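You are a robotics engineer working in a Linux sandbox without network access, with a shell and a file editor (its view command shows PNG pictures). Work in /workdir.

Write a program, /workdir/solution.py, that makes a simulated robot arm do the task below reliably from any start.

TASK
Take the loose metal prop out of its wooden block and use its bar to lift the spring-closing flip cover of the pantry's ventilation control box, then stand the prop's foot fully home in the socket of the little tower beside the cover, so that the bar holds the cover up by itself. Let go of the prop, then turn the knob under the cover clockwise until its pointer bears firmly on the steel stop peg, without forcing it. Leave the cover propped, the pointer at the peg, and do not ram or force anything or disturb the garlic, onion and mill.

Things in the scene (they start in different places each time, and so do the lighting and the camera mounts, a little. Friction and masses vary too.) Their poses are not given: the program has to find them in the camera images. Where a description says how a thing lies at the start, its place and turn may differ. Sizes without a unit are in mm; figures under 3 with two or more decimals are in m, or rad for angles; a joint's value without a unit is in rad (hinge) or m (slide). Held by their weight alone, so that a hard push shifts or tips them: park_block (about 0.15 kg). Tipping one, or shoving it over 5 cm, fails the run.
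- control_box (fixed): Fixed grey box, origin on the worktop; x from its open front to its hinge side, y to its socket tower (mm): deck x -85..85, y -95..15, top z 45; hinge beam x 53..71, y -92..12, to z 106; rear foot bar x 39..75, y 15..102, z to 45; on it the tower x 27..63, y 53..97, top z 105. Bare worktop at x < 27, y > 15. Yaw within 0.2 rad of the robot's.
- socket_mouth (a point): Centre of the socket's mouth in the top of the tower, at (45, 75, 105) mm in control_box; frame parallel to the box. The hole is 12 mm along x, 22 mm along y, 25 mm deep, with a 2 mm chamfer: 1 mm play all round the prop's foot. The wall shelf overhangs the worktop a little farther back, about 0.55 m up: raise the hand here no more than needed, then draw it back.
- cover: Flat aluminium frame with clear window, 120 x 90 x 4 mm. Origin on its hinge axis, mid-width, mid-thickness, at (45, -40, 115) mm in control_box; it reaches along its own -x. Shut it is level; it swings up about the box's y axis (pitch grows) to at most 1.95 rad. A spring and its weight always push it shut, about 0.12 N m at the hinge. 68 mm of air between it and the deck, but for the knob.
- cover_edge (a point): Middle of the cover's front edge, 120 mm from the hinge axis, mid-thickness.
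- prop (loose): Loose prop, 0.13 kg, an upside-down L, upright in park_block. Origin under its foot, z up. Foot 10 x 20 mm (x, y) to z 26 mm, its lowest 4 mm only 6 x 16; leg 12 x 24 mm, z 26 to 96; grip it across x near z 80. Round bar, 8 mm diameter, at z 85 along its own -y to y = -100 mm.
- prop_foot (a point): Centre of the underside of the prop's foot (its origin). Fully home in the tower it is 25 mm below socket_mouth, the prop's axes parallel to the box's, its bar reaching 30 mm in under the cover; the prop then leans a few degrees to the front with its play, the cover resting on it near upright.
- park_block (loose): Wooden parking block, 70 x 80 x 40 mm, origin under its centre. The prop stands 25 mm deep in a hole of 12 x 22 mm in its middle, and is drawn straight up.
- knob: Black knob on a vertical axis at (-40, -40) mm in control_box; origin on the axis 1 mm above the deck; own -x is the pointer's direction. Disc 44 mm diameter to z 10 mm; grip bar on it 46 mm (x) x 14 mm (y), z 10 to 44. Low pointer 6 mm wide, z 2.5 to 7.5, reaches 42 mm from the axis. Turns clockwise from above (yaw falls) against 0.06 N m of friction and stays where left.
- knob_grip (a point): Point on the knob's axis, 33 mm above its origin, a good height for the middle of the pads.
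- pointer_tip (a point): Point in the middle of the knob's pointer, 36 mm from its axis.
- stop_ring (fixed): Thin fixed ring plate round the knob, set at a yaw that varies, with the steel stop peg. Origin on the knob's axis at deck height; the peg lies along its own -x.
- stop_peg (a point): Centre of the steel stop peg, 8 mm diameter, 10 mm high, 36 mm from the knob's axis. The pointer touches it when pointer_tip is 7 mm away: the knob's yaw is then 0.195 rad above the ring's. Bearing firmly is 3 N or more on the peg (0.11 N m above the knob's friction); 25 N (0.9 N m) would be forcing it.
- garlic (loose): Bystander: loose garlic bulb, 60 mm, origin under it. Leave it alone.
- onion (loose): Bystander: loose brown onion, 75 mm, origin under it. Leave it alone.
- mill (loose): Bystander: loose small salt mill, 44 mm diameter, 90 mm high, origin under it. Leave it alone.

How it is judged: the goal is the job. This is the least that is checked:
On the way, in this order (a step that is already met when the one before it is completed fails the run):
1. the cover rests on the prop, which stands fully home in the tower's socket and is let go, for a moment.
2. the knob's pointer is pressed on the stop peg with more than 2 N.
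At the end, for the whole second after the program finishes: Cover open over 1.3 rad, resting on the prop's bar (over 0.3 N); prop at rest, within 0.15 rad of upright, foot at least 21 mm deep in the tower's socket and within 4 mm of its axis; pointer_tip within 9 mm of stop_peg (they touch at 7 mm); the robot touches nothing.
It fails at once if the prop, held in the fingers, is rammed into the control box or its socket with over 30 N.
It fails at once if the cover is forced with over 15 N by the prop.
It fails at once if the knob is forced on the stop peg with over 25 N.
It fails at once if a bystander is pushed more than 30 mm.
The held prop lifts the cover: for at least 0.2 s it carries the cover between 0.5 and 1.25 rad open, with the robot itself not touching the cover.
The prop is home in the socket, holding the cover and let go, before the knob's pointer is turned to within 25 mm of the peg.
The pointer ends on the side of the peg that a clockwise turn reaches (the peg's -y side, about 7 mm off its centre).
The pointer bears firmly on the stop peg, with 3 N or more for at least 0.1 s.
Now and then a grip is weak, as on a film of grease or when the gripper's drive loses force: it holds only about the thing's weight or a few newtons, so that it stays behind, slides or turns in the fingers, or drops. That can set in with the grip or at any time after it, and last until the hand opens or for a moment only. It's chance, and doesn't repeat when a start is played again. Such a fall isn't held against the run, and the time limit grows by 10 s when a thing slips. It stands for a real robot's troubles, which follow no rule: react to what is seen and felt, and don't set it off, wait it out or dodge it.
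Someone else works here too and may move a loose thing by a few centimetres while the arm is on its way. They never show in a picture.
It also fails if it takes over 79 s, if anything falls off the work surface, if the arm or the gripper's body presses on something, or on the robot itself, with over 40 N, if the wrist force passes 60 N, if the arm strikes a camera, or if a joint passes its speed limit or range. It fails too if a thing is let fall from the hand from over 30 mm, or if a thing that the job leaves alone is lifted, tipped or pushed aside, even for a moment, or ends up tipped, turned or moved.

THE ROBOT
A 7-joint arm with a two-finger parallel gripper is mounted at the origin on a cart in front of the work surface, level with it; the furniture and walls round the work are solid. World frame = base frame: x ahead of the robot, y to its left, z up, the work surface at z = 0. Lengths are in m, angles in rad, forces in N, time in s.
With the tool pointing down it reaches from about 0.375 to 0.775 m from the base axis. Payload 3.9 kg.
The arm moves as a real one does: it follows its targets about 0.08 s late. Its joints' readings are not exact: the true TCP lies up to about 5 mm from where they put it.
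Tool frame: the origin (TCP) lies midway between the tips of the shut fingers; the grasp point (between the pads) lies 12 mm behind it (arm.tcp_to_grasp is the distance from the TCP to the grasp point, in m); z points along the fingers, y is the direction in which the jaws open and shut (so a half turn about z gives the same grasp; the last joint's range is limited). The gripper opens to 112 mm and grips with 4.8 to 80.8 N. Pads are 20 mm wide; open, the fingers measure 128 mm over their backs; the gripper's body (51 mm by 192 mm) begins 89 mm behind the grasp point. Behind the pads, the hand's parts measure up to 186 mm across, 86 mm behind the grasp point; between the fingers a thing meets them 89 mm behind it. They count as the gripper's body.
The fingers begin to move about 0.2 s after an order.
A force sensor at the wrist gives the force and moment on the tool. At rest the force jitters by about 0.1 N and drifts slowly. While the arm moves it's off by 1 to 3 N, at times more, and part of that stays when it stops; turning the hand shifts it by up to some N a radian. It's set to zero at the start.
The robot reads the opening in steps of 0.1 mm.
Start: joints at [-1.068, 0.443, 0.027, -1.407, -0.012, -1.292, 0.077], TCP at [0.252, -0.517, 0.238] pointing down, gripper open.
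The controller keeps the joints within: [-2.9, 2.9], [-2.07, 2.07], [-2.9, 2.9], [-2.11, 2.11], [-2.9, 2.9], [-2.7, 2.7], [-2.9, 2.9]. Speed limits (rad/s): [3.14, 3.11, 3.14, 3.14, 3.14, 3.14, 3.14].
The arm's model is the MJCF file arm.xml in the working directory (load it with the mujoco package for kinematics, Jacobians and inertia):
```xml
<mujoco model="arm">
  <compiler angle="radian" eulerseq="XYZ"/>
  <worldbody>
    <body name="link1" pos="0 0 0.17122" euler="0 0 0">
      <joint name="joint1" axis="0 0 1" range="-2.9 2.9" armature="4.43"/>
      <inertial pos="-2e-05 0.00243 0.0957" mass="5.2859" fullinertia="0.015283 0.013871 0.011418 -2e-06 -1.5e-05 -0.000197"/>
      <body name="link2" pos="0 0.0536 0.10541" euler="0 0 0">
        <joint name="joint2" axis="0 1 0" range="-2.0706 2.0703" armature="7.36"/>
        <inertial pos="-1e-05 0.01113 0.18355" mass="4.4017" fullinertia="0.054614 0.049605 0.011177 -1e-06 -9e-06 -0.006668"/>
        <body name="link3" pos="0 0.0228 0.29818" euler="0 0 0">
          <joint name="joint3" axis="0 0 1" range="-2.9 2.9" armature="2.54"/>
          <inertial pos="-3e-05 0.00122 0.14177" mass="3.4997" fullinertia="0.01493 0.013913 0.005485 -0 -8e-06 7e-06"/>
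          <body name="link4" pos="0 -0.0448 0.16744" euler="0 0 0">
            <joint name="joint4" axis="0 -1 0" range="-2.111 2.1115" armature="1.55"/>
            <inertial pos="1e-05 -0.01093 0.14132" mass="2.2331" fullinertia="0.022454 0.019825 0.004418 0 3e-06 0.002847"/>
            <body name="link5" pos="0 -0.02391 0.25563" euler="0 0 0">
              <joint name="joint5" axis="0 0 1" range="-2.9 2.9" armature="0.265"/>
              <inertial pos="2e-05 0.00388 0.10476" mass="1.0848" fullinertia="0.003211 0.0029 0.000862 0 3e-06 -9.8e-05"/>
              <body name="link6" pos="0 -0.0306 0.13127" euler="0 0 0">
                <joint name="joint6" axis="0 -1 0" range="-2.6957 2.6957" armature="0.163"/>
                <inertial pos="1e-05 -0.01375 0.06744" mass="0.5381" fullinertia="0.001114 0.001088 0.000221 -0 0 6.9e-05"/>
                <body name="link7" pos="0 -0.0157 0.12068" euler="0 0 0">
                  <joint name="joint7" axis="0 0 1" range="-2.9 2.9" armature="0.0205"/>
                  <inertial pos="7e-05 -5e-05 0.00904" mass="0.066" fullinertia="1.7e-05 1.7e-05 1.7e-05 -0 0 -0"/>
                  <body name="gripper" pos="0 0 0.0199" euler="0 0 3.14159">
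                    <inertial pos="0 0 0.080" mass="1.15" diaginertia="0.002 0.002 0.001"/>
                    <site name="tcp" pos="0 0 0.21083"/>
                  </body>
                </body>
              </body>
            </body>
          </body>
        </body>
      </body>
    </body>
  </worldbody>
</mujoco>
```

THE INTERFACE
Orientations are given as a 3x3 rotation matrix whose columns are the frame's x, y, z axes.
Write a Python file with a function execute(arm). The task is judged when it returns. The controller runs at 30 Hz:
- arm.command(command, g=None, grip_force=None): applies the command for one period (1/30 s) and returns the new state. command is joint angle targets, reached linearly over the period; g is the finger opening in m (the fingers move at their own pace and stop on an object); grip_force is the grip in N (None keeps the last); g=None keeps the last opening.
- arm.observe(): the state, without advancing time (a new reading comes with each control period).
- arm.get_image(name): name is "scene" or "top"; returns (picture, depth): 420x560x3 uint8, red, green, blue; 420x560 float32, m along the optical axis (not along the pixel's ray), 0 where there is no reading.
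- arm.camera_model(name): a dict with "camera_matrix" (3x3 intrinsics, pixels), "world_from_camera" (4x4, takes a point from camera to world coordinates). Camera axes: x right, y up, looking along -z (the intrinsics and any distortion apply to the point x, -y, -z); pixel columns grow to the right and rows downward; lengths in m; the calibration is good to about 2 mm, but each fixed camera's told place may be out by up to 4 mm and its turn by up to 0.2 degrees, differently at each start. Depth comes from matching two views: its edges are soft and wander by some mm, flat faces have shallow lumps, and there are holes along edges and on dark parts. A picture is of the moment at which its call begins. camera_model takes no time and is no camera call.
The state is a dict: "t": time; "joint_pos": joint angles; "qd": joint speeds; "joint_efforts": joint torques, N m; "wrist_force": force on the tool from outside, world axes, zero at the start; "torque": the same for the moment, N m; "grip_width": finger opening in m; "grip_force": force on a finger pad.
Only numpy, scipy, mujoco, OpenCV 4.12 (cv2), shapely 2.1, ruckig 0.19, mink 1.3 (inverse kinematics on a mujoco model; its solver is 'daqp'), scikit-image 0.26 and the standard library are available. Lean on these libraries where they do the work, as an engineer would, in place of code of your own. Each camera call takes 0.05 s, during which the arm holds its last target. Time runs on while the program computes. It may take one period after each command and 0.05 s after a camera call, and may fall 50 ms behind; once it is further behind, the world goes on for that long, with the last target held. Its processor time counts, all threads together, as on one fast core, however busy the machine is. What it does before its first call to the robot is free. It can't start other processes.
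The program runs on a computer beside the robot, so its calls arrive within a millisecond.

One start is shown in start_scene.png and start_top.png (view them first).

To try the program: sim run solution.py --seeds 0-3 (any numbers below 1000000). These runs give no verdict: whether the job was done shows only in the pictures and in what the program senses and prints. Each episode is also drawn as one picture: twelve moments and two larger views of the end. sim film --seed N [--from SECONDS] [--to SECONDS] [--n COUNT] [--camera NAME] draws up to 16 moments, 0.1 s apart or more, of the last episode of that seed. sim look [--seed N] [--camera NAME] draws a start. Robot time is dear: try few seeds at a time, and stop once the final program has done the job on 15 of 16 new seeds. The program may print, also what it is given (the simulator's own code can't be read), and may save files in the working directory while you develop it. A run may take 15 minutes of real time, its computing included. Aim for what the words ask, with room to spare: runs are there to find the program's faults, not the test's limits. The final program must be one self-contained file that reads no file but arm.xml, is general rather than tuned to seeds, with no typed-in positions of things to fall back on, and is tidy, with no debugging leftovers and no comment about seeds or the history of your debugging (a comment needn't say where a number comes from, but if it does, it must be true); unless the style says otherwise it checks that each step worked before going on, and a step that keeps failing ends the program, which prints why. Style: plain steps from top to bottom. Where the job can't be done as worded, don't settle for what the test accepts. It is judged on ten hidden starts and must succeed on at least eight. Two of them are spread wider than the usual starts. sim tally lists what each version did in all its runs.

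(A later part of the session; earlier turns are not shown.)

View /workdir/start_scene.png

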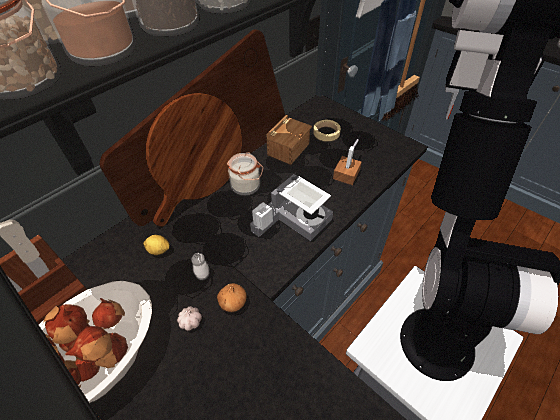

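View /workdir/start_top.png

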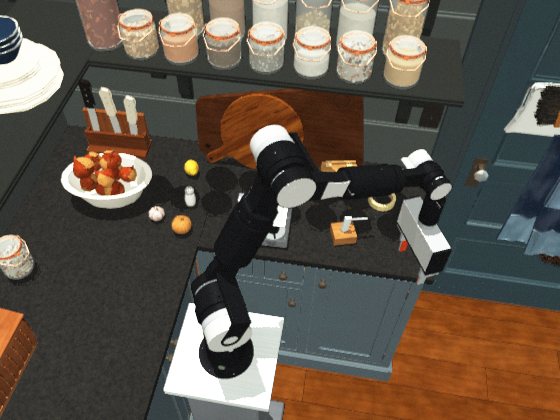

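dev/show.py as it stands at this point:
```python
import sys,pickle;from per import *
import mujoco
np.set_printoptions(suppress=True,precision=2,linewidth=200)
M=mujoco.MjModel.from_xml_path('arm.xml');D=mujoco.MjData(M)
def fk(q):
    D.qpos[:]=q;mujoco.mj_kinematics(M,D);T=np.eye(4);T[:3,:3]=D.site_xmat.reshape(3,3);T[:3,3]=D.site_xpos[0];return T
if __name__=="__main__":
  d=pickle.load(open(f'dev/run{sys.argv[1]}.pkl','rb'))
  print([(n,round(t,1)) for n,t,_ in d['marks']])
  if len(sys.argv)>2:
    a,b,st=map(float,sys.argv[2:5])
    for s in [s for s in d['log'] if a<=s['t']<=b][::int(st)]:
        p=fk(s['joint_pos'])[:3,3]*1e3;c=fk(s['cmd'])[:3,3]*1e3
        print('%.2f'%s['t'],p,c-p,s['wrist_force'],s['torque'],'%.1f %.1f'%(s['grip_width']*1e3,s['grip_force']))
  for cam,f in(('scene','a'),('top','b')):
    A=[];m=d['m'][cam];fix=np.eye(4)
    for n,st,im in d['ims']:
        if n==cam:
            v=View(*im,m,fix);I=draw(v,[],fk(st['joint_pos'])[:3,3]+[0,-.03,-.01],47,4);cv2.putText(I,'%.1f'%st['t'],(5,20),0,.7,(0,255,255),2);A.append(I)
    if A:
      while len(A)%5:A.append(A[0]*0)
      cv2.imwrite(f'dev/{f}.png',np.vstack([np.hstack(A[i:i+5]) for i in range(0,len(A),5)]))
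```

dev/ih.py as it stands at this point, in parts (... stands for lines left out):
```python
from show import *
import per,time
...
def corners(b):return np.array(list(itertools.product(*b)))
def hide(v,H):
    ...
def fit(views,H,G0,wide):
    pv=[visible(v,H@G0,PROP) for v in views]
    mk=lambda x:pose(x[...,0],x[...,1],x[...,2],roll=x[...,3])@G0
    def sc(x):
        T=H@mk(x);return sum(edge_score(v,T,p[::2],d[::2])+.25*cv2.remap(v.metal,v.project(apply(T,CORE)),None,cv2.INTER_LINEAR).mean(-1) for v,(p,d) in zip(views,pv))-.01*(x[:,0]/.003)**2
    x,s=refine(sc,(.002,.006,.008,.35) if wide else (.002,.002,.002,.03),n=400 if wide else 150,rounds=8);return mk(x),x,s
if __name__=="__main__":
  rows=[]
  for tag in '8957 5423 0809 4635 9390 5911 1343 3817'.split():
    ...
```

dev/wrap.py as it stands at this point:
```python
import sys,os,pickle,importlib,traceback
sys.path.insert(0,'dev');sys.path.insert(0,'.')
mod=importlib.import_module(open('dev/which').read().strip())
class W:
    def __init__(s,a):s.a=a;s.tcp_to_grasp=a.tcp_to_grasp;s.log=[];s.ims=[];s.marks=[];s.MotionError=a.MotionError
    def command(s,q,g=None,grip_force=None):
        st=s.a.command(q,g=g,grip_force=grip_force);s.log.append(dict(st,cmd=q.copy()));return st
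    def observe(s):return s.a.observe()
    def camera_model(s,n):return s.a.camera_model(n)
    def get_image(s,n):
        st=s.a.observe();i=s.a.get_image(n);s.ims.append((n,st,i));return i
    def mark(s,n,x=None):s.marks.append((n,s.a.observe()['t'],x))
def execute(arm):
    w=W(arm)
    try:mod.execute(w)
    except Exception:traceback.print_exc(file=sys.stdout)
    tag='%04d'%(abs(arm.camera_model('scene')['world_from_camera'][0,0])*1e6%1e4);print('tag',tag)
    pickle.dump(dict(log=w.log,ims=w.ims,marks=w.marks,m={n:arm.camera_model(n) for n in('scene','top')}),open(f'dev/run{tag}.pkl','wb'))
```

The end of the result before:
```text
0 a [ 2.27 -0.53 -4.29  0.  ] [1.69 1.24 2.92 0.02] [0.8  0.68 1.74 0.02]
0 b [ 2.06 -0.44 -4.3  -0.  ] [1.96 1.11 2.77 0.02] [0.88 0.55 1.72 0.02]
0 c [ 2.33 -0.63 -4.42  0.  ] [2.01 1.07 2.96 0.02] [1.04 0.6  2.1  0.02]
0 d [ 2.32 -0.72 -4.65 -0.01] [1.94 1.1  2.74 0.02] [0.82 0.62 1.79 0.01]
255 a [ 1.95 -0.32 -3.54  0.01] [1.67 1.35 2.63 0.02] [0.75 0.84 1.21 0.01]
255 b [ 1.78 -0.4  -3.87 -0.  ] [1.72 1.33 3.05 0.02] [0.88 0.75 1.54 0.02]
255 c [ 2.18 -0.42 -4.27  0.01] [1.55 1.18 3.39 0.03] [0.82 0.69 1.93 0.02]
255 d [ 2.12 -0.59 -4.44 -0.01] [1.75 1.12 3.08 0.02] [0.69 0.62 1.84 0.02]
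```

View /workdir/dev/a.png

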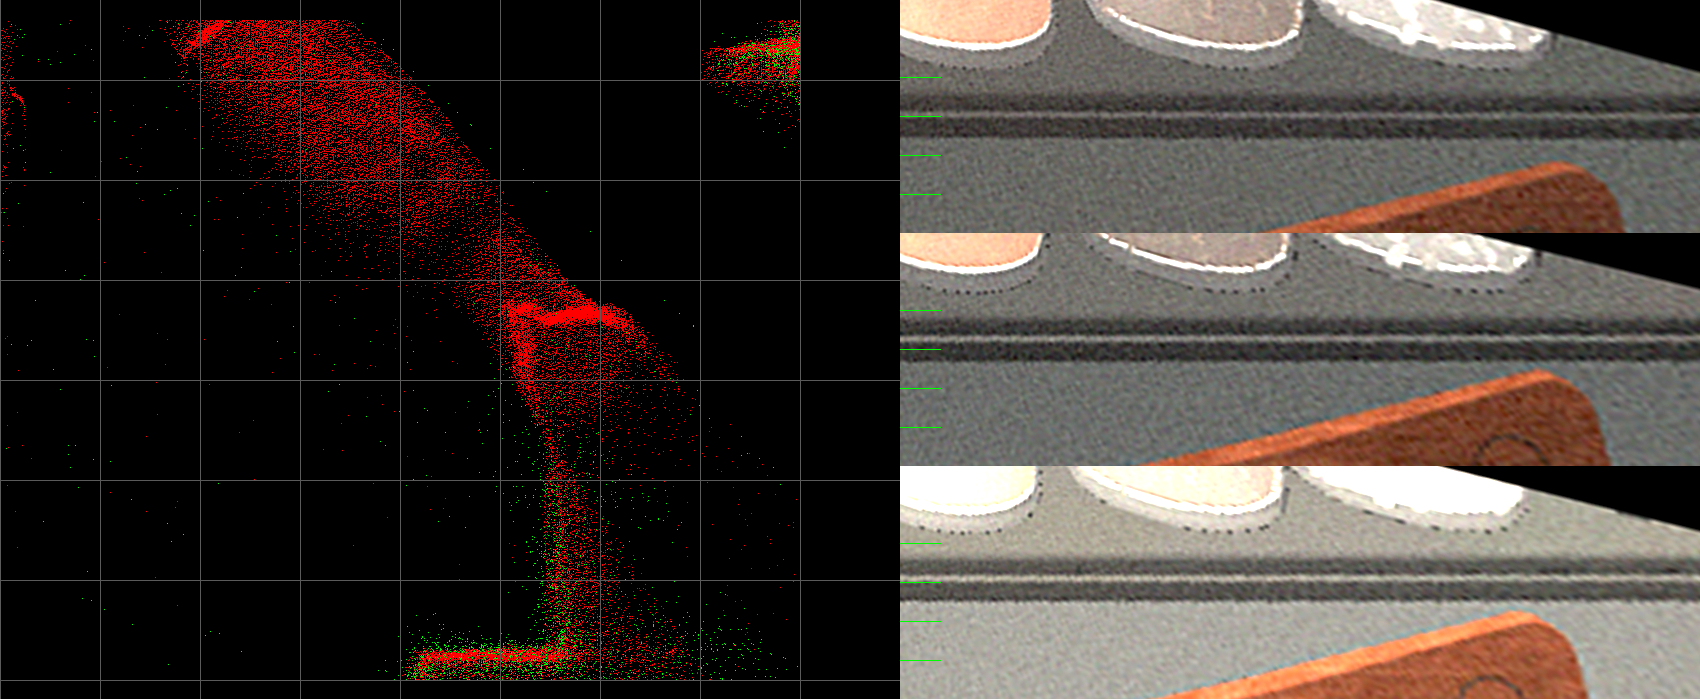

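```bash
cd /workdir; cat > solution.py <<'E'
"""Prop the control box's cover open with the loose prop, then turn the knob to its stop peg.

Poses are 4x4 matrices. The hand frame has its origin between the pads, x along the jaws'
travel and z up the fingers, so a hand that holds the prop squarely is parallel to it.
"""
import itertools

import cv2
import mink
import mujoco
import numpy as np
import ruckig
from scipy.ndimage import uniform_filter1d
from scipy.spatial import cKDTree
from scipy.spatial.transform import Rotation, Slerp

MM = 1e-3
DT = 1 / 30
inv = np.linalg.inv
norm = np.linalg.norm


class Failed(Exception):
    """A step did not work; the message says why."""


# ---------------------------------------------------------------- geometry

def pose(x=0.0, y=0.0, z=0.0, yaw=0.0, roll=0.0, pitch=0.0):
    """A pose, or a stack of poses if arguments are arrays."""
    x, y, z, yaw, roll, pitch = np.broadcast_arrays(x, y, z, yaw, roll, pitch)
    T = np.zeros(x.shape + (4, 4))
    T[..., :3, :3] = Rotation.from_euler("ZYX", np.stack([yaw, pitch, roll], -1)).as_matrix()
    T[..., :, 3] = np.stack([x, y, z, np.ones(x.shape)], -1)
    return T


def shift(x, y, z):
    """A translation given in mm."""
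    return pose(x * MM, y * MM, z * MM)


def apply(T, points):
    """Points moved by a pose, or by each of a stack of poses."""
    offset = T[:3, 3] if T.ndim == 2 else T[:, None, :3, 3]
    return np.asarray(points) @ np.swapaxes(T[..., :3, :3], -1, -2) + offset


def roll_of(T):
    return np.arctan2(T[2, 1], T[2, 2])


def cuboids(*rows):
    """Axis-parallel solids from rows of (x0, x1, y0, y1, z0, z1) in mm."""
    return np.array(rows, float).reshape(-1, 3, 2) * MM


BOX = cuboids((-85, 85, -95, 15, 0, 45), (53, 71, -92, 12, 45, 106),
              (39, 75, 15, 102, 0, 45), (27, 63, 53, 97, 45, 105))
SHUT_BOX = np.vstack([BOX, cuboids((-75, 45, -85, 5, 113, 117))])
COVER = cuboids((-120, 0, -45, 45, -2, 2))
BLOCK = cuboids((-35, 35, -40, 40, 0, 40))
# The prop's bright metal; the last 30 mm of its bar are dark and left out.
PROP = cuboids((-3, 3, -8, 8, 0, 4), (-5, 5, -10, 10, 4, 26),
               (-6, 6, -12, 12, 26, 96), (-3, 3, -68, -12, 82, 88))
PROP_CORE = MM * np.array([(0, y, z) for y in (-6, 0, 6) for z in range(6, 96, 6)]
                          + [(0, y, 85) for y in range(-66, -12, 2)])
# The gripper's body and the finger on the cameras' side.
HAND = cuboids((-97, 97, -27, 27, 86, 170), (-17, -6, -11, 11, -13, 86))

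HINGE = shift(45, -40, 115)
MOUTH = shift(45, 75, 105)
KNOB = shift(-40, -40, 46)
BLOCK_MOUTH = shift(0, 0, 40)
BAR_TIP = MM * np.array([0, -100, 85])
HOLE_DEPTH = 25 * MM
# The prop at rest in a hole, from the hole's mouth: it leans towards its bar with its play.
STANDING = pose(0, 1.3 * MM, -24.3 * MM, roll=0.095)
# The prop in the hand. The pads sit towards the bar, over the centre of mass, and low
# enough on the leg for the wrist to pass under the wall shelf.
GRASP = shift(0, 6, -70)
GRIP_FORCE = 65.0

# Places of the prop's foot in the box's frame, mm.
SIDE_ENTRY = (-55, 117)
FRONT_ENTRY = (-92, 75)
UNDER_COVER = (-55, 75, 16)
COVER_AJAR = (-52, 75, 45)
COVER_HALF_UP = (-30, 75, 85)
BEFORE_TOWER = (5, 75, 111)
OVER_SOCKET = (45, 75, 111)
CARRY_HEIGHT = 135


# ---------------------------------------------------------------- vision

class View:
    """One picture with its point cloud and its brightness gradients."""

    def __init__(self, picture, depth, matrix, camera_pose):
        self.picture, self.depth, self.matrix, self.pose = picture, depth, matrix, camera_pose
        self.from_world = inv(camera_pose)
        v, u = np.indices(depth.shape)
        rays = np.stack([u, v, np.ones_like(u)], -1) @ inv(matrix).T
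        self.cloud = apply(camera_pose, rays * depth[..., None])
        self.points = self.cloud[depth > 0]
        self.hidden = np.zeros(depth.shape, np.uint8)
        smooth = cv2.GaussianBlur(np.sqrt(picture.astype(np.float32)), (0, 0), 0.6)
        self.gradient = [cv2.Sobel(smooth, cv2.CV_32F, a, 1 - a, scale=1 / 8) for a in (1, 0)]

    def project(self, points):
        p = apply(self.from_world, points) @ self.matrix.T
        return (p[..., :2] / p[..., 2:]).astype(np.float32)

    def sample(self, image, points):
        """The image's values at a (poses, points, 3) array of world points."""
        return cv2.remap(image, self.project(points), None, cv2.INTER_LINEAR)

    def hide_hand(self, hand):
        """Ignore the pixels that show the hand, or the arm above it."""
        self.hidden[(self.depth > 0) & (self.cloud[..., 2] > hand[2, 3] + 0.1)] = 1
        for solid in HAND:
            corners = self.project(apply(hand, list(itertools.product(*solid))))
            cv2.fillConvexPoly(self.hidden, cv2.convexHull(corners.round().astype(np.int32)), 1)
        for gradient in self.gradient:
            gradient[self.hidden > 0] = 0

    def metal(self):
        """+1 where the picture is light grey, -1 where dark or coloured, 0 where hidden."""
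        low, high = self.picture.min(-1).astype(np.float32), self.picture.max(-1)
        metal = np.where(low > 0.6 * high, np.clip((low - 70) / 20, -1, 1), -1)
        return (metal * (self.hidden == 0)).astype(np.float32)

    def edges(self, T, solids, spacing=4 * MM):
        """Points and directions along those edges of the solids, placed at T, that face the camera."""
        points, directions = [], []
        for solid, axis in itertools.product(solids, range(3)):
            count = max(1, round(np.ptp(solid[axis]) / spacing))
            ticks = list(solid)
            ticks[axis] = np.linspace(*solid[axis], 2 * count + 1)[1::2]
            points += itertools.product(*ticks)
            directions += [np.eye(3)[axis]] * 4 * count
        points, directions = np.array(points), np.array(directions)
        to_eye = apply(inv(T), self.pose[:3, 3]) - points
        cuts = (solids + [0.2 * MM, -0.2 * MM] - points[:, None, :, None]) / to_eye[:, None, :, None]
        blocked = (np.maximum(cuts.min(-1).max(-1), 0) < cuts.max(-1).min(-1)).any(1)
        return points[~blocked], directions[~blocked]

    def edge_score(self, poses, edges):
        """How well the edges, placed at each pose, lie on edges in the picture (0 to 1)."""
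        points, directions = edges
        pixels = self.project(apply(poses, points))
        tangent = self.project(apply(poses, points + 2 * MM * directions)) - pixels
        tangent /= norm(tangent, axis=-1, keepdims=True) + 1e-9
        tx, ty = tangent[..., :1], tangent[..., 1:]
        gx, gy = (cv2.remap(g, pixels, None, cv2.INTER_LINEAR) for g in self.gradient)
        strength = np.maximum(norm(gx * ty - gy * tx, axis=-1) - norm(gx * tx + gy * ty, axis=-1), 0)
        return (strength / (strength + 1.5)).mean(-1)


class Camera:
    """A fixed camera, levelled on the worktop in its first picture."""

    def __init__(self, arm, name):
        self.arm, self.name = arm, name
        model = arm.camera_model(name)
        self.matrix = model["camera_matrix"]
        self.pose = model["world_from_camera"] @ np.diag([1.0, -1, -1, 1])
        self.registered = False
        p = self.look().points
        p = p[(abs(p[:, 2]) < 0.015) & (p[:, 0] > 0.39) & (p[:, 0] < 0.72) & (abs(p[:, 1]) < 0.5)]
        terms, flat = np.c_[p[:, :2], np.ones(len(p))], np.ones(len(p), bool)
        for _ in range(4):
            plane = np.linalg.lstsq(terms[flat], p[flat, 2], rcond=None)[0]
            flat = abs(terms @ plane - p[:, 2]) < 5 * MM
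        self.pose = pose(z=-plane[2], pitch=plane[0], roll=-plane[1]) @ self.pose

    def look(self):
        return View(*self.arm.get_image(self.name), self.matrix, self.pose)

    def register(self, box):
        """Shift the camera so that it sees the shut box where the other camera does."""
        seen, score = fit_on_worktop(self.look(), box, SHUT_BOX, (5 * MM, 5 * MM, 0.01))
        if score > 0.3:
            self.pose = box @ inv(seen) @ self.pose
            self.registered = True


def maximise(score, start, spread, samples=150, rounds=7):
    """Cross-entropy search; score takes rows of parameters. Returns the best row and its score."""
    random = np.random.default_rng(0)
    best, covariance = np.array(start, float), np.diag(np.square(spread))
    for _ in range(rounds):
        tried = random.multivariate_normal(best, covariance, samples)
        elite = tried[np.argsort(-score(tried))[:samples // 10]]
        best = elite[:samples // 30].mean(0)
        covariance = 1.2 * np.cov(elite.T) + 0.05 * covariance
    return best, score(best[None])[0]


def fit_on_worktop(view, guess, solids, spread, samples=150):
    """Refine x, y and yaw of a thing that stands on the worktop."""
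    edges = view.edges(guess, solids)

    def placed(p):
        return guess @ pose(p[..., 0], p[..., 1], 0, p[..., 2])

    best, score = maximise(lambda p: view.edge_score(placed(p), edges), (0, 0, 0), spread, samples)
    return placed(best), score


def find_box(view):
    """Match the box's heights in a height map of the arm's reach, then fit its edges."""
    cell, corner, size, radius = 3 * MM, np.array([0.3, -0.5]), (160, 330), 52
    p = view.points[(view.points[:, 2] > -0.02) & (view.points[:, 2] < 0.16)]
    index = np.floor((p[:, :2] - corner) / cell).astype(int)
    inside = ((index >= 0) & (index < size)).all(1)
    heights = np.full(size, -1.0)
    np.maximum.at(heights, tuple(index[inside].T), p[inside, 2])
    levels = np.unique(np.r_[0, SHUT_BOX[:, 2, 1]])
    votes = [np.where(abs(heights - z) < 8 * MM, 1, -1 if z else -0.5) * (heights > -1) for z in levels]
    votes = [np.pad(v, radius).astype(np.float32) for v in votes]
    grid = (np.moveaxis(np.indices((2 * radius + 1,) * 2), 0, -1) - radius) * cell
    matches = []
    for yaw in np.arange(-0.42, 0.43, 0.06):
        q = (grid @ pose(yaw=yaw)[:2, :2])[:, :, None]
        outside = np.maximum(SHUT_BOX[:, :2, 0] - q, q - SHUT_BOX[:, :2, 1]).max(-1)
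        top, near = ((outside < 0) * SHUT_BOX[:, 2, 1]).max(-1), outside.min(-1) < 18 * MM
        match = sum(cv2.matchTemplate(v, ((top == z) & near).astype(np.float32), cv2.TM_CCORR)
                    for v, z in zip(votes, levels))
        x, y = corner + (np.array(np.unravel_index(match.argmax(), size)) + 0.5) * cell
        matches.append((match.max(), x, y, yaw))
    _, x, y, yaw = max(matches)
    box, score = fit_on_worktop(view, pose(x, y, 0, yaw), SHUT_BOX, (4 * MM, 4 * MM, 0.04), 240)
    if score < 0.3:
        raise Failed("the control box is not to be seen")
    return box


def find_block(view):
    """The wooden block: the largest wood-coloured patch at its height, then its edges."""
    hue, saturation, _ = cv2.split(cv2.cvtColor(view.picture, cv2.COLOR_RGB2HSV))
    wood = (hue > 3) & (hue < 25) & (saturation > 70)
    p = view.cloud[wood & (view.depth > 0) & (abs(view.cloud[..., 2] - 0.04) < 7 * MM)][:, :2]
    p = p[(p[:, 0] > 0.33) & (p[:, 0] < 0.72) & (abs(p[:, 1]) < 0.62)]
    if len(p) < 50:
        raise Failed("the wooden block is not to be seen")
    centre = p[cKDTree(p).query_ball_point(p, 0.04, return_length=True).argmax()]
    for _ in range(3):
        centre = p[norm(p - centre, axis=1) < 0.058].mean(0)
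    steps = np.arange(-9, 10, 3) * MM
    x, y = (centre + list(itertools.product(steps, steps))).T
    guesses = []
    for yaw in np.arange(-1.5, 1.6, 0.1):
        poses = pose(x, y, 0, yaw)
        scores = view.edge_score(poses, view.edges(poses[0], BLOCK, 8 * MM))
        guesses.append((scores.max(), poses[scores.argmax()]))
    guesses.sort(key=lambda guess: -guess[0])
    fits = [fit_on_worktop(view, T, BLOCK, (2 * MM, 2 * MM, 0.05)) for _, T in guesses[:3]]
    block, score = max(fits, key=lambda fit: fit[1])
    if score < 0.25:
        raise Failed("the wooden block is not to be seen")
    return block


def find_shelf_edge(view):
    """World x of the wall shelf's front edge."""
    x, y, z = view.points.T
    shelf = (z > 0.55) & (z < 0.62) & (x > 0.45) & (abs(y) < 0.35)
    if shelf.sum() < 100:
        raise Failed("the wall shelf is not to be seen")
    return np.percentile(x[shelf], 1)


def choose_entry(view, box):
    """Where to lower the prop: beside the cover if the worktop is free there, else before it."""
    x, y, z = apply(inv(box), view.points).T / MM
    taken = (abs(x - SIDE_ENTRY[0]) < 35) & (abs(y - SIDE_ENTRY[1]) < 35) & (z > 20) & (z < 130)
    return FRONT_ENTRY if taken.sum() > 5 else SIDE_ENTRY


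def find_held_prop(views, hand, held):
    """The prop's pose in the hand, and whether it has slipped from `held`.

    The pads keep the prop in one plane, where it can slide and roll. The fitted x takes up
    the disagreement between the cameras and the arm's joint readings.
    """
    models = [(view, view.edges(hand @ held, PROP, 5 * MM), view.metal()) for view in views]

    def placed(p):
        return pose(p[..., 0], p[..., 1], p[..., 2], roll=p[..., 3]) @ GRASP

    def score(p):
        poses = hand @ placed(p)
        core = apply(poses, PROP_CORE)
        fit = [v.edge_score(poses, edges) + 0.25 * v.sample(metal, core).mean(-1) for v, edges, metal in models]
        return np.mean(fit, 0) - 0.005 * (p[:, 0] / (3 * MM)) ** 2

    before = np.r_[(held @ inv(GRASP))[:3, 3], roll_of(held)]
    best, best_score = maximise(score, before, (2 * MM, 2 * MM, 3 * MM, 0.04))
    for roll, z in ((0.15, 0), (0.7, 0), (0, -22 * MM), (0, 22 * MM)):
        found, found_score = maximise(score, before + (0, 0, z, roll), (2 * MM, 5 * MM, 7 * MM, 0.2), 240)
        if found_score > best_score + 0.03:
            best, best_score = found, found_score

    # Height lies near the lines of sight and reads a little low, so small changes are not believed.
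    slid, rolled = best[2] + 3 * MM - before[2], best[3] - before[3]
    slipped = abs(slid) > 10 * MM or abs(rolled) > 0.13
    if not slipped:
        slid, rolled = min(0, slid + 5 * MM), rolled - np.clip(rolled, -0.04, 0.04)
    fixed = before[2:] + (slid, rolled)
    start = best[:2] + (0, GRASP[2, 3] * (fixed[1] - best[3]))
    xy, _ = maximise(lambda p: score(np.c_[p, np.tile(fixed, (len(p), 1))]), start, (2 * MM, 2 * MM), 90, 5)
    return placed(np.r_[xy, fixed]), slipped


def find_cover_angle(views, box):
    """The opening angle at which the cover best fits the pictures' edges and depths."""
    angles = np.arange(0, 1.96, 0.03)
    poses = box @ HINGE @ pose(pitch=angles)
    plate = apply(poses, MM * np.array(list(itertools.product(range(-110, -20, 10), range(-35, 36, 10), [0]))))
    scores = 0
    for view in views:
        error = view.sample(view.depth, plate) - apply(view.from_world, plate)[..., 2]
        scores += (abs(error) < 12 * MM).mean(-1) + view.edge_score(poses, view.edges(poses[45], COVER))
    return angles[scores.argmax()]


def find_knob_yaw(view, box):
    """The knob's yaw in the box's frame: where its black pointer and grip bar lie darkest."""
    yaws = np.arange(-2.4, 1.6, 0.01)
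    pointer = itertools.product(range(-40, -25, 2), (-2, 0, 2), [7.5])
    bar = itertools.product(range(-22, 23, 4), (-5, 5), [44])
    points = apply(box @ KNOB @ pose(yaw=yaws), MM * np.array([*pointer, *bar]))
    brightness = np.log(view.picture.mean(-1, dtype=np.float32) + 10)
    return yaws[view.sample(brightness, points).mean(-1).argmin()]


# ---------------------------------------------------------------- motion

MODEL = mujoco.MjModel.from_xml_path("arm.xml")


class Robot:
    """Cartesian control of the hand frame."""

    def __init__(self, arm):
        self.arm = arm
        self.state = arm.observe()
        self.tcp = np.array([[0, 1, 0, 0], [1, 0, 0, 0], [0, 0, -1, -arm.tcp_to_grasp], [0, 0, 0, 1]])
        self.commanded = mink.Configuration(MODEL, np.array(self.state["joint_pos"]))
        self.measured = mink.Configuration(MODEL)
        self.reach = mink.FrameTask("tcp", "site", position_cost=1.0, orientation_cost=0.1)
        # Joint 3 is held still, which uses up the arm's redundancy.
        self.posture = mink.PostureTask(MODEL, cost=[0, 0, 1, 0, 0, 0, 0])
        self.posture.set_target(self.commanded.q)
        self.limits = [mink.ConfigurationLimit(MODEL, min_distance_from_limits=0.025)]
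        self.target = self.hand()
        self.force_zero = np.zeros(3)

    def hand(self):
        self.measured.update(self.state["joint_pos"])
        return self.measured.get_transform_frame_to_world("tcp", "site").as_matrix() @ inv(self.tcp)

    def force(self, frame):
        """The wrist force since the last tare, along the frame's axes."""
        return frame[:3, :3].T @ (self.state["wrist_force"] - self.force_zero)

    def holds_prop(self):
        return 9 * MM < self.state["grip_width"] < 16 * MM

    def grip_is_weak(self):
        return self.state["grip_force"] < 0.75 * GRIP_FORCE or not self.holds_prop()

    def step(self, target, opening=None):
        self.target = target
        self.reach.set_target(mink.SE3.from_matrix(target @ self.tcp))
        for _ in range(2):
            velocity = mink.solve_ik(self.commanded, [self.reach, self.posture], DT, "daqp",
                                     damping=1e-5, limits=self.limits)
            self.commanded.integrate_inplace(velocity, DT)
        self.state = self.arm.command(self.commanded.q, g=opening, grip_force=GRIP_FORCE)

    def wait(self, seconds):
        for _ in range(round(seconds / DT)):
            self.step(self.target)

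    def tare(self):
        readings = []
        for _ in range(9):
            self.step(self.target)
            readings.append(self.state["wrist_force"])
        self.force_zero = np.mean(readings[-4:], 0)

    def order_fingers(self, opening):
        self.step(self.target, opening)

    def move_fingers(self, opening):
        """Order an opening and wait until the fingers have come to rest."""
        self.order_fingers(opening)
        self.wait(0.3)
        for _ in range(10):
            width = self.state["grip_width"]
            self.wait(0.13)
            if abs(self.state["grip_width"] - width) < 0.5 * MM:
                return

    def move(self, *waypoints, speed=0.25, until=lambda: False, bump=12.0):
        """Follow straight lines with rounded corners. Returns False if stopped by `until` or a bump."""
        poses = np.array([self.target, *waypoints])
        turns = Rotation.from_matrix(poses[:, :3, :3])
        lengths = np.maximum(norm(np.diff(poses[:, :3, 3], axis=0), axis=1),
                             0.2 * (turns[:-1].inv() * turns[1:]).magnitude())
        knots = np.r_[0, np.cumsum(lengths + 1e-6)]
        request, profile = ruckig.InputParameter(1), ruckig.Trajectory(1)
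        request.target_position = [knots[-1]]
        request.max_velocity, request.max_acceleration, request.max_jerk = [speed], [0.9], [30.0]
        ruckig.Ruckig(1).calculate(request, profile)
        times = np.clip(np.arange(-2 * DT, profile.duration + 4 * DT, DT), 0, profile.duration)
        along = np.clip([profile.at_time(t)[0][0] for t in times], 0, knots[-1])
        path = np.tile(np.eye(4), (len(along), 1, 1))
        path[:, :3, :3] = Slerp(knots, turns)(np.clip(uniform_filter1d(along, 7), 0, knots[-1])).as_matrix()
        for axis in range(3):
            path[:, axis, 3] = uniform_filter1d(np.interp(along, knots, poses[:, axis, 3]), 7, mode="nearest")

        forces = [self.state["wrist_force"]] * 8
        for i, target in enumerate(path):
            self.step(target)
            forces.append(self.state["wrist_force"])
            if norm(forces[-1] - forces[-9]) > bump:
                for back in path[max(0, i - 8):i][::-2]:
                    self.step(back)
                return False
            if until():
                return False
        return True

    def go(self, *waypoints, **options):
        """A move that is meant to touch nothing."""
        if not self.move(*waypoints, **options):
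            raise Failed("the hand bumped into something at %s m" % self.hand()[:3, 3].round(3))


# ---------------------------------------------------------------- steps

class Job:
    """The steps of the task and what they share."""

    def __init__(self, arm):
        self.robot = Robot(arm)
        self.scene, self.top = Camera(arm, "scene"), Camera(arm, "top")
        view = self.scene.look()
        self.box = find_box(view)
        self.block = find_block(view)
        self.shelf_edge = find_shelf_edge(view)
        self.entry = choose_entry(view, self.box)
        self.held = GRASP

    def say(self, text):
        print("%5.1f s  %s" % (self.robot.state["t"], text))

    def foot_at(self, x, y, z):
        """The hand's pose that puts the held prop upright at a place in the box's frame, in mm."""
        return self.box @ shift(x, y, z) @ inv(self.held)

    def clear_of_shelf(self, hand):
        """The pose drawn back far enough for the wrist to rise in front of the shelf."""
        return pose(x=min(0, self.shelf_edge - 0.095 - hand[0, 3])) @ hand

    def look_past_hand(self):
        self.robot.wait(0.2)
        views = [camera.look() for camera in (self.scene, self.top) if camera is self.scene or camera.registered]
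        self.robot.wait(DT)
        for view in views:
            view.hide_hand(self.robot.hand())
        return views

    def require_prop_in_hand(self):
        if not self.robot.holds_prop():
            raise Failed("the prop fell out of the fingers")

    def grip_has_held(self):
        """Measure the prop in the hand; True if it has stayed put and the grip is firm."""
        views = self.look_past_hand()
        self.require_prop_in_hand()
        self.held, slipped = find_held_prop(views, self.robot.hand(), self.held)
        self.robot.wait(DT)
        if slipped or self.robot.grip_is_weak():
            self.say("the grip gave: %.0f N, the prop has rolled %.2f rad"
                     % (self.robot.state["grip_force"], roll_of(self.held)))
            return False
        return True

    def draw_prop(self, mouth, rise):
        """Grip the prop, which stands between the open fingers, and draw it out of its hole.

        If the grip gives while the foot is still in the hole, let go again and return False.
        """
        robot, grasp = self.robot, self.robot.target

        def foot_in_hole():
            return (robot.hand() @ self.held)[2, 3] < mouth[2, 3] - 3 * MM

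        robot.move_fingers(0)
        robot.wait(0.1)
        if not robot.grip_is_weak():
            drawn = robot.move(pose(z=rise) @ grasp, speed=0.07, bump=20,
                               until=lambda: robot.grip_is_weak() and foot_in_hole())
            if drawn and robot.holds_prop():
                held, slipped = find_held_prop(self.look_past_hand(), robot.hand(), self.held)
                if not slipped or (robot.hand() @ held)[2, 3] > mouth[2, 3]:
                    return True
            robot.move(grasp, speed=0.04, bump=8, until=lambda: not robot.holds_prop())
        self.say("the grip does not hold (%.0f N); letting go to grip again" % robot.state["grip_force"])
        robot.move_fingers(60 * MM)
        return False

    def take_prop_from_block(self):
        robot = self.robot

        def grasp_pose():
            return self.block @ BLOCK_MOUTH @ STANDING @ inv(GRASP)

        def look_again():
            """How far the block has moved, in m; someone may shift it at any time."""
            robot.wait(0.15)
            before, self.block = self.block, find_block(self.scene.look())
            return norm(self.block[:3, 3] - before[:3, 3])

        robot.order_fingers(90 * MM)
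        robot.go(shift(0, 0, 60) @ grasp_pose(), speed=0.35)
        for _ in range(5):
            if look_again() > 8 * MM:
                self.say("the block has moved")
                robot.go(shift(0, 0, 60) @ grasp_pose())
            arrived = robot.move(grasp_pose(), speed=0.1)
            if not arrived or look_again() > 3 * MM:
                robot.go(shift(0, 0, 55) @ robot.target)
            elif self.draw_prop(self.block @ BLOCK_MOUTH, 45 * MM):
                return
        raise Failed("could not take the prop out of its block")

    def take_prop_from_socket(self):
        self.held = pose(x=self.held[0, 3]) @ GRASP
        for _ in range(3):
            self.robot.go(self.box @ MOUTH @ STANDING @ inv(self.held), speed=0.15)
            if self.draw_prop(self.box @ MOUTH, 32 * MM):
                return
        raise Failed("could not take the prop out of the socket")

    def carry_prop_to_cover(self):
        """Carry the prop over the box and lower it until its bar is level with the gap under the cover."""
        x, y, _ = apply(inv(self.box), (self.robot.target @ self.held)[:3, 3]) / MM
        self.robot.go(self.clear_of_shelf(self.foot_at(x, y, CARRY_HEIGHT)),
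                      self.clear_of_shelf(self.foot_at(*self.entry, CARRY_HEIGHT)),
                      self.foot_at(*self.entry, 100))
        self.require_prop_in_hand()
        self.robot.move(self.foot_at(*self.entry, 35), speed=0.12, until=self.robot.grip_is_weak)
        if not self.top.registered:
            self.robot.wait(0.1)
            self.top.register(self.box)

    def lift_cover(self):
        """Slide the bar under the cover and raise it. If the grip gives, shut it again and return False."""
        robot = self.robot
        stages = ([(*self.entry, UNDER_COVER[2]), UNDER_COVER, COVER_AJAR], [COVER_HALF_UP, BEFORE_TOWER])
        for stage in stages:
            arrived = robot.move(*(self.foot_at(*p) for p in stage), speed=0.09, until=robot.grip_is_weak)
            if not (self.grip_has_held() and arrived):
                self.lower_cover()
                return False
        return True

    def lower_cover(self):
        """Lower the bar until the cover is shut and draw it out, without turning the hand."""
        hand = self.robot.target
        tip = apply(inv(self.box) @ hand @ self.held, BAR_TIP) / MM
        x, y, _ = apply(inv(self.box) @ hand, GRASP[:3, 3]) / MM

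        def moved(to_x, to_y):
            return pose(*self.box[:3, :3] @ (MM * np.array([to_x - x, to_y - y, min(0, 104 - tip[2])]))) @ hand

        self.robot.go(moved(min(x, UNDER_COVER[0]), y), moved(*self.entry), speed=0.08)
        self.grip_has_held()

    def bring_prop_to_tower(self):
        """With the cover shut, take the slipped prop up to the tower, turned upright again."""
        for _ in range(2):
            self.robot.go(self.foot_at(*self.entry, BEFORE_TOWER[2]), speed=0.12)
            self.grip_has_held()
            if abs(roll_of(inv(self.box) @ self.robot.target @ self.held)) < 0.15:
                break

    def push_foot_home(self):
        """Lower the foot into the socket under a light force, feeling about when it catches on the rim."""
        robot, mouth = self.robot, self.box @ MOUTH
        start = inv(mouth) @ robot.target @ self.held
        centre, z, lean, feeling = np.zeros(2), start[2, 3], roll_of(start), 0.0
        robot.tare()
        for _ in range(round(10 / DT)):
            force = robot.force(mouth)
            depth = -(inv(mouth) @ robot.hand() @ self.held)[2, 3]
            if depth > 33 * MM or (depth > 18 * MM and force[2] > 6):
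                return True
            if norm(force) > 22 or not robot.holds_prop():
                return False
            caught = force[2] > 2.2 and depth < 18 * MM
            feeling += DT * caught
            slack = 4.0 if caught else 1.5
            centre += DT * MM * np.clip(1.5 * (force[:2] - np.clip(force[:2], -slack, slack)), -8, 8)
            sway = min(3.5 + 0.6 * feeling, 6.5) * MM * np.sin(np.array([6.0, 4.1]) * feeling)
            speed = 15 if 10 * MM < depth < 19 * MM else 7
            z -= DT * MM * max(speed * (1 - force[2] / (6 if depth < 10 * MM else 10)), -2)
            foot = pose(*(centre + sway), z, roll=lean * np.clip(1 - depth / (8 * MM), 0, 1))
            robot.step(mouth @ foot @ inv(self.held))
        return False

    def stand_prop_in_socket(self):
        """Stand the prop fully home and let go of it. Returns whether it holds the cover up."""
        robot = self.robot
        for _ in range(4):
            lean = roll_of(inv(self.box) @ robot.target @ self.held)
            over = [self.box @ shift(*p) @ pose(roll=lean) @ inv(self.held) for p in (BEFORE_TOWER, OVER_SOCKET)]
            robot.go(over[0], speed=0.1)
            if robot.move(over[1], speed=0.05, bump=6):
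                home = self.push_foot_home()
                robot.move(robot.hand(), speed=0.05, bump=np.inf)
                views = self.look_past_hand()
                held, slipped = find_held_prop(views, robot.hand(), self.held)
                self.held = held if slipped else self.held
                foot = inv(self.box @ MOUTH) @ robot.hand() @ self.held
                if (home or slipped) and foot[2, 3] < -15 * MM and norm(foot[:2, 3]) < 10 * MM:
                    self.held = pose(x=-foot[0, 3]) @ self.held
                    robot.move_fingers(50 * MM)
                    return find_cover_angle(views, self.box) > 1.2
                self.require_prop_in_hand()
                robot.go(pose(z=max(0, 6 * MM - foot[2, 3])) @ robot.target, speed=0.04, bump=20)
            else:
                self.held = pose(z=-3 * MM) @ self.held
            self.say("the foot did not go into the socket")
            robot.go(self.foot_at(*BEFORE_TOWER), speed=0.08)
            self.grip_has_held()
        raise Failed("could not stand the prop in the socket")

    def viewpoint(self):
        """Where the hand leaves the cameras a free view of the box."""
        return self.clear_of_shelf(self.box @ shift(-50, -140, 185) @ pose(yaw=-1.0))

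    def withdraw_from_prop(self):
        """Leave the prop sideways, under the shelf, and check that the cover stays up."""
        upright = self.box @ pose(*apply(inv(self.box), self.robot.target[:3, 3]))
        beside = self.box @ shift(0, 40, 5) @ inv(self.box) @ upright
        self.robot.go(beside, speed=0.12)
        self.robot.order_fingers(0)
        self.robot.go(self.clear_of_shelf(self.box @ shift(-60, 115, 185)), self.viewpoint(), speed=0.3)
        self.require_cover_up()

    def require_cover_up(self):
        angle = find_cover_angle(self.look_past_hand(), self.box)
        self.say("the cover stands at %.2f rad" % angle)
        if angle < 1.3:
            raise Failed("the prop does not hold the cover up")

    def fingertips_at(self, yaw, gap=0.0, height=0.0):
        """The hand's pose with one edge of the shut fingers `gap` behind the knob's grip bar at `yaw`.

        Gripping the bar would swing the gripper's long body into the open cover before the
        pointer reached the peg; pushing it round lets the hand turn less than the knob does.
        """
        box = pose(*-self.held[0, 3] * self.box[:3, 0]) @ self.box
        edge = apply(KNOB @ pose(yaw=yaw), (-17 * MM, -7 * MM - gap, 35 * MM + height))
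        return box @ pose(*edge, yaw=0.5 + 0.45 * yaw - np.pi / 2) @ shift(8, -10, 0)

    def push_knob_to_peg(self, yaw):
        """Push the grip bar round until it stops, and bear on it. Returns the yaw it stopped at, or None."""
        robot, gap, firm = self.robot, 8 * MM, 0.0
        robot.go(self.fingertips_at(yaw, gap, 0.1), self.fingertips_at(yaw, gap, 0.02))
        robot.go(self.fingertips_at(yaw, gap), speed=0.04, bump=6)
        robot.tare()
        for _ in range(round(12 / DT)):
            force = robot.force(self.box @ pose(yaw=yaw))
            push = -force[1]
            firm += DT * (push > 21)
            if firm > 0.4 or norm(force) > 35 or yaw < -2.4:
                break
            if push > 11:
                gap -= DT * MM * 0.5 * (25 - push)
            elif gap > 0:
                gap -= DT * 15 * MM
            else:
                yaw -= DT * 0.45
            robot.step(self.fingertips_at(yaw, gap))
        away = self.box @ pose(yaw=yaw)
        backed_off = pose(*-7 * MM * away[:3, 1]) @ robot.hand()
        robot.move(backed_off, speed=0.04, bump=np.inf)
        robot.wait(0.15)
        robot.go(pose(z=0.1) @ backed_off, self.viewpoint())
        return yaw if firm > 0.4 else None

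    def turn_knob(self):
        yaw = find_knob_yaw(self.scene.look(), self.box)
        for _ in range(3):
            stopped = self.push_knob_to_peg(yaw)
            self.robot.wait(0.2)
            before, yaw = yaw, find_knob_yaw(self.scene.look(), self.box)
            self.say("the knob went from %.2f to %.2f rad" % (before, yaw))
            if stopped is not None and abs(yaw - stopped) < 0.7:
                return
        raise Failed("the pointer did not come to bear on the peg")


def execute(arm):
    try:
        job = Job(arm)
        job.take_prop_from_block()

        for tries_left in (2, 1, 0):
            job.carry_prop_to_cover()
            if not (job.grip_has_held() and job.lift_cover()):
                # The socket serves as a stand in which to take a new grip.
                job.bring_prop_to_tower()
            if job.stand_prop_in_socket():
                break
            if not tries_left:
                raise Failed("the grip kept giving before the cover was up")
            job.take_prop_from_socket()

        job.withdraw_from_prop()
        job.turn_knob()
        job.require_cover_up()
        job.say("done")
    except Failed as reason:
        print("stopped:", reason)
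E
cat > dev/off.py <<'E'
import sys;sys.path.insert(0,'.')
from solution import *
import pickle,time,glob
from show import fk
np.set_printoptions(suppress=True,precision=3)
TC=np.array([[0,1,0,0],[1,0,0,0],[0,0,-1,-.0115],[0,0,0,1.]])
class A:
    def __init__(s,d):s.d=d;s.i={'scene':0,'top':1}
    def camera_model(s,n):return s.d['m'][n]
    def get_image(s,n):return s.d['ims'][s.i[n]][2]
def xyy(T):return np.array([T[0,3]*1e3,T[1,3]*1e3,np.arctan2(T[1,0],T[0,0])])
if __name__=="__main__":
  for tag in '8957 5423 0809 4635 9390 5911 1343 3817'.split():
    d=pickle.load(open(f'dev/run{tag}.pkl','rb'));a=A(d);t=time.process_time();S=Camera(a,'scene');T=Camera(a,'top');v=S.look();box=find_box(v);b=find_block(v)
    print(tag,xyy(box),xyy(b),find_shelf_edge(v),choose_entry(v,box),time.process_time()-t,find_knob_yaw(v,box),find_cover_angle([v],box))
    for i in(2,4):a.i['scene']=i;t=time.process_time();print('   blk',xyy(find_block(S.look())),round(time.process_time()-t,2))
    a.i['top']=11;T.register(box)
    for i in (7,9,11,15,17)+((21,25) if tag=='8957' else ()):
        a.i={'scene':i+1,'top':i};vs=[S.look(),T.look()][:1 if i==7 else 2];H=fk(d['ims'][i+1][1]['joint_pos'])@inv(TC)
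        for v in vs:v.hide_hand(H)
        t=time.process_time();G,s=find_held_prop(vs,H,shift(0,0,-72));print('  ',i,G[:3,3]*1e3,round(roll_of(G),3),s,round(time.process_time()-t,2),round(find_cover_angle(vs,box),2))
E
python dev/off.py
```

```text
8957 [511.339 -45.241  -0.184] [ 574.732 -263.85     0.176] 0.5939803360887668 (-55, 117) 0.5985063500000001 0.34999999999994147 0.0
   blk [ 574.359 -263.858    0.172] 0.42
   blk [ 574.233 -263.587    0.161] 0.14
   7 [ -3.119   0.876 -72.   ] 0.0 False 0.23 0.0
   9 [ -1.763   0.37  -72.165] 0.0 False 0.39 0.0
   11 [ -0.563   0.059 -72.756] 0.0 False 0.37 0.0
   15 [ -1.14   -0.118 -72.   ] 0.0 False 0.39 1.62
   17 [ -1.08  -18.781 -82.741] -0.177 True 0.41 1.65
   21 [ -2.868  15.147 -44.624] 0.579 True 0.4 1.5
   25 [  1.43   24.271 -78.266] 0.619 True 0.41 1.5
5423 [547.018  54.753  -0.083] [ 524.214 -352.918   -0.314] 0.598370948943937 (-55, 117) 0.5351874399999996 0.559999999999937 0.0
   blk [ 524.214 -352.505   -0.288] 0.39
   blk [ 524.197 -352.707   -0.291] 0.13
   7 [ -3.454  19.1   -65.911] 0.185 True 0.21 0.03
   9 [  1.152  20.417 -69.838] 0.338 True 0.37 0.03
   11 [  0.769  20.592 -70.309] 0.331 True 0.42 0.0
   15 [ -0.569  26.867 -66.807] 0.417 True 0.37 1.71
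   17 [ -0.312  27.022 -68.128] 0.404 True 0.39 1.71
0809 [480.832  28.148  -0.157] [ 578.273 -249.482   -0.009] 0.5959306516107503 (-55, 117) 0.5660877400000004 0.49999999999993827 0.03
   blk [ 578.329 -249.481   -0.003] 0.41
   blk [ 578.539 -249.323    0.007] 0.13
   7 [ -0.876  -1.038 -72.   ] 0.0 False 0.22 0.0
   9 [ -1.758  -1.831 -72.   ] 0.0 False 0.37 0.0
   11 [ -0.85   -2.103 -72.   ] 0.0 False 0.36 0.0
   15 [ -4.136  -3.471 -75.056] 0.0 False 0.35 1.59
   17 [ -1.513  -4.079 -72.   ] 0.0 False 0.37 1.59
4635 [542.524  22.251  -0.159] [ 428.503 -155.161    0.087] 0.5957736762642226 (-55, 117) 0.5872241589999998 0.2599999999999434 0.03
   blk [ 428.122 -155.199    0.079] 0.4
   blk [ 428.01  -155.367    0.069] 0.14
   7 [  1.3     1.659 -72.164] -0.034 False 0.2 0.03
   9 [ -2.07   -0.662 -72.   ] 0.0 False 0.35 0.0
   11 [ -1.489   0.311 -72.   ] 0.0 False 0.39 0.0
   15 [  2.097  -0.469 -72.946] 0.0 False 0.38 1.62
   17 [  1.367   0.011 -72.   ] 0.0 False 0.37 1.68
9390 [527.95   29.219  -0.05 ] [ 434.705 -332.54    -0.007] 0.5987887094879458 (-55, 117) 0.5327652199999999 0.28999999999994275 0.0
   blk [ 434.899 -332.373    0.006] 0.4
   blk [ 434.894 -332.075    0.002] 0.13
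   7 [  2.991  -0.091 -71.996] 0.001 False 0.2 0.0
   9 [  1.847  -1.    -72.   ] 0.0 False 0.37 0.0
   11 [  0.65   -1.719 -72.   ] 0.0 False 0.41 0.0
   15 [  0.921  -2.301 -72.   ] 0.0 False 0.39 1.65
   17 [  0.992  -2.535 -72.   ] 0.0 False 0.35 1.71
5911 [531.03   30.171  -0.111] [ 529.732 -391.097   -0.359] 0.5970588495163293 (-55, 117) 0.5425584200000024 0.27999999999994296 0.03
   blk [ 528.438 -389.769   -0.365] 0.37
   blk [ 528.748 -389.933   -0.362] 0.12
   7 [ -0.675   1.409 -72.151] -0.031 False 0.21 0.0
   9 [ -1.893  -1.058 -72.   ] 0.0 False 0.37 0.0
   11 [ -1.617   1.517 -72.   ] 0.0 False 0.37 0.0
   15 [  2.173  -0.069 -72.   ] 0.0 False 0.37 1.62
   17 [  1.435  -3.701 -72.   ] 0.0 False 0.39 1.62
1343 [512.872  27.843   0.163] [ 499.518 -247.438    0.322] 0.6011388954880114 (-55, 117) 0.57018244 0.34999999999994147 0.0
   blk [ 498.985 -247.344    0.329] 0.42
   blk [ 498.685 -246.983    0.319] 0.14
   7 [  2.004   0.762 -57.239] -0.368 True 0.21 0.0
   9 [  2.718   0.839 -72.   ] 0.0 False 0.36 0.0
   11 [  1.955   1.948 -72.   ] 0.0 False 0.37 0.03
   15 [  0.981   2.156 -72.   ] 0.0 False 0.37 1.71
   17 [  1.149   1.719 -72.   ] 0.0 False 0.41 1.71
3817 [557.046  27.8     0.015] [ 514.289 -259.934   -0.157] 0.6024640431657159 (-55, 117) 0.6481269000000012 0.3199999999999421 0.03
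   blk [ 513.911 -258.663   -0.167] 0.39
   blk [ 513.878 -258.811   -0.144] 0.13
   7 [  4.392   3.742 -72.231] -0.059 False 0.22 0.03
   9 [  4.557  -0.243 -72.   ] 0.0 False 0.37 0.03
   11 [  4.466  -0.035 -72.   ] 0.0 False 0.36 0.03
   15 [  3.799  -2.04  -72.   ] 0.0 False 0.36 1.68
   17 [  3.923  -2.819 -72.   ] 0.0 False 0.38 1.71
```

```bash
cd /workdir; python - <<'E'
s=open('solution.py').read()
def rep(a,b):
    global s
    assert s.count(a)==1,a
    s=s.replace(a,b)
rep("        self.registered = False\n","")
rep('''    def register(self, box):
        """Shift the camera so that it sees the shut box where the other camera does."""
        seen, score = fit_on_worktop(self.look(), box, SHUT_BOX, (5 * MM, 5 * MM, 0.01))
        if score > 0.3:
            self.pose = box @ inv(seen) @ self.pose
            self.registered = True
''','''    def register(self, T, solids):
        """Shift the camera so that it sees the solids at T, where the other camera does."""
        seen, score = fit_on_worktop(self.look(), T, solids, (5 * MM, 5 * MM, 0.008))
        if score > 0.35:
            self.pose = T @ inv(seen) @ self.pose
''')
rep('''    def hide_hand(self, hand):
        """Ignore the pixels that show the hand, or the arm above it."""
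        self.hidden[(self.depth > 0) & (self.cloud[..., 2] > hand[2, 3] + 0.1)] = 1
        for solid in HAND:
            corners = self.project(apply(hand, list(itertools.product(*solid))))
''','''    def hide_hand(self, hand):
        """Ignore the pixels that show the hand, or the arm above it."""
        self.hidden[(self.depth > 0) & (self.cloud[..., 2] > hand[2, 3] + 0.1)] = 1
        self.hide(hand, HAND)

    def hide(self, T, solids):
        for solid in solids:
            corners = self.project(apply(T, list(itertools.product(*solid))))
''')
rep("BOX = cuboids((-85, 85, -95, 15, 0, 45), (53, 71, -92, 12, 45, 106),\n              (39, 75, 15, 102, 0, 45), (27, 63, 53, 97, 45, 105))\nSHUT_BOX = np.vstack([BOX, cuboids((-75, 45, -85, 5, 113, 117))])",
"TOWER = cuboids((27, 63, 53, 97, 45, 105))\nSHUT_BOX = np.vstack([TOWER, cuboids((-85, 85, -95, 15, 0, 45), (53, 71, -92, 12, 45, 106),\n                                     (39, 75, 15, 102, 0, 45), (-75, 45, -85, 5, 113, 117))])")
rep("        self.shelf_edge = find","        self.top.register(self.block, BLOCK)\n        self.shelf_edge = find")
rep("[camera.look() for camera in (self.scene, self.top) if camera is self.scene or camera.registered]","[self.scene.look(), self.top.look()]")
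rep('''    def grip_has_held(self):
        """Measure the prop in the hand; True if it has stayed put and the grip is firm."""''','''    def grip_has_held(self, clear_view=False):
        """Look at the prop in the hand; True if it has stayed put and the grip is firm.

        The prop's pose is updated if it has slipped, or if it hangs clear over the dark worktop.
        """''')
rep('''        self.held, slipped = find_held_prop(views, self.robot.hand(), self.held)
        self.robot.wait(DT)
''','''        held, slipped = find_held_prop(views, self.robot.hand(), self.held)
        if slipped or clear_view:
            self.held = held
        self.robot.wait(DT)
''')
rep('''        if not self.top.registered:
            self.robot.wait(0.1)
            self.top.register(self.box)
''','''        self.top.register(self.box, SHUT_BOX)
''')
rep("speed=0.08)\n        self.grip_has_held()\n\n    def bring","speed=0.08)\n        self.grip_has_held(clear_view=True)\n\n    def bring")
rep("speed=0.12)\n            self.grip_has_held()","speed=0.12)\n            self.grip_has_held(clear_view=True)")
rep("job.grip_has_held() and","job.grip_has_held(clear_view=True) and")
rep('''                home = self.push_foot_home()
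                robot.move(robot.hand(), speed=0.05, bump=np.inf)
                views = self.look_past_hand()
                held, slipped = find_held_prop(views, robot.hand(), self.held)
                self.held = held if slipped else self.held
                foot = inv(self.box @ MOUTH) @ robot.hand() @ self.held
                if (home or slipped) and foot[2, 3] < -15 * MM and norm(foot[:2, 3]) < 10 * MM:
''','''                home = self.push_foot_home()
                robot.move(robot.hand(), speed=0.05, bump=np.inf)
                views, slipped = self.look_past_hand(), False
                if not home:
                    for view in views:
                        view.hide(self.box, TOWER)
                    held, slipped = find_held_prop(views, robot.hand(), self.held)
                    self.held = held if slipped else self.held
                foot = inv(self.box @ MOUTH) @ robot.hand() @ self.held
                if home or (foot[2, 3] < -17 * MM and norm(foot[:2, 3]) < 10 * MM):
''')
rep("views, slipped = self.look_past_hand(), False","views = self.look_past_hand()")
rep('''feeling about when it catches on the rim."""''','''feeling about when it catches on the rim.

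        Returns True if a firm grip has felt the bottom.
        """''')
rep('''            if depth > 33 * MM or (depth > 18 * MM and force[2] > 6):
                return True
            if norm(force) > 22 or not robot.holds_prop():
                return False
''','''            if depth > 19 * MM and force[2] > 7:
                return not robot.grip_is_weak()
            if depth > 33 * MM or norm(force) > 22 or not robot.holds_prop():
                return False
''')
open('solution.py','w').write(s)
E
echo solution > dev/which; sim run dev/wrap.py --seeds 1-3,8
```

```text
seed 1: ran (22.52 s, 2.47 s of it while the program computed)
  peaks (forces smoothed over 0.04 s; joint_speed as a share of its limit): {'wrist_N': 26.86, 'joint_speed': 0.46}
  printed:
    stopped: the hand bumped into something at [0.546 0.1   0.17 ] m
    tag 1343
seed 2: ran (38.68 s, 2.03 s of it while the program computed)
  peaks (forces smoothed over 0.04 s; joint_speed as a share of its limit): {'wrist_N': 30.77, 'joint_speed': 0.55}
  printed:
     26.3 s  the cover stands at 1.50 rad
     37.0 s  the knob went from 0.48 to -1.26 rad
     37.3 s  the cover stands at 1.50 rad
     37.3 s  done
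    tag 0809
seed 3: ran (38.71 s, 2.12 s of it while the program computed)
  peaks (forces smoothed over 0.04 s; joint_speed as a share of its limit): {'wrist_N': 31.84, 'joint_speed': 0.51}
  printed:
     26.3 s  the cover stands at 1.50 rad
     37.0 s  the knob went from 0.32 to -1.23 rad
     37.4 s  the cover stands at 1.50 rad
     37.4 s  done
    tag 3817
seed 8: ran (22.5 s, 2.45 s of it while the program computed)
  peaks (forces smoothed over 0.04 s; joint_speed as a share of its limit): {'wrist_N': 25.42, 'joint_speed': 0.41}
  printed:
    stopped: the hand bumped into something at [0.63  0.219 0.17 ] m
    tag 2155
seed 1 drawn, picture: /workdir/pics/film_22_1.png
seed 2 drawn, picture: /workdir/pics/film_22_2.png
seed 3 drawn, picture: /workdir/pics/film_22_3.png
seed 8 drawn, picture: /workdir/pics/film_22_8.png
4 run
```

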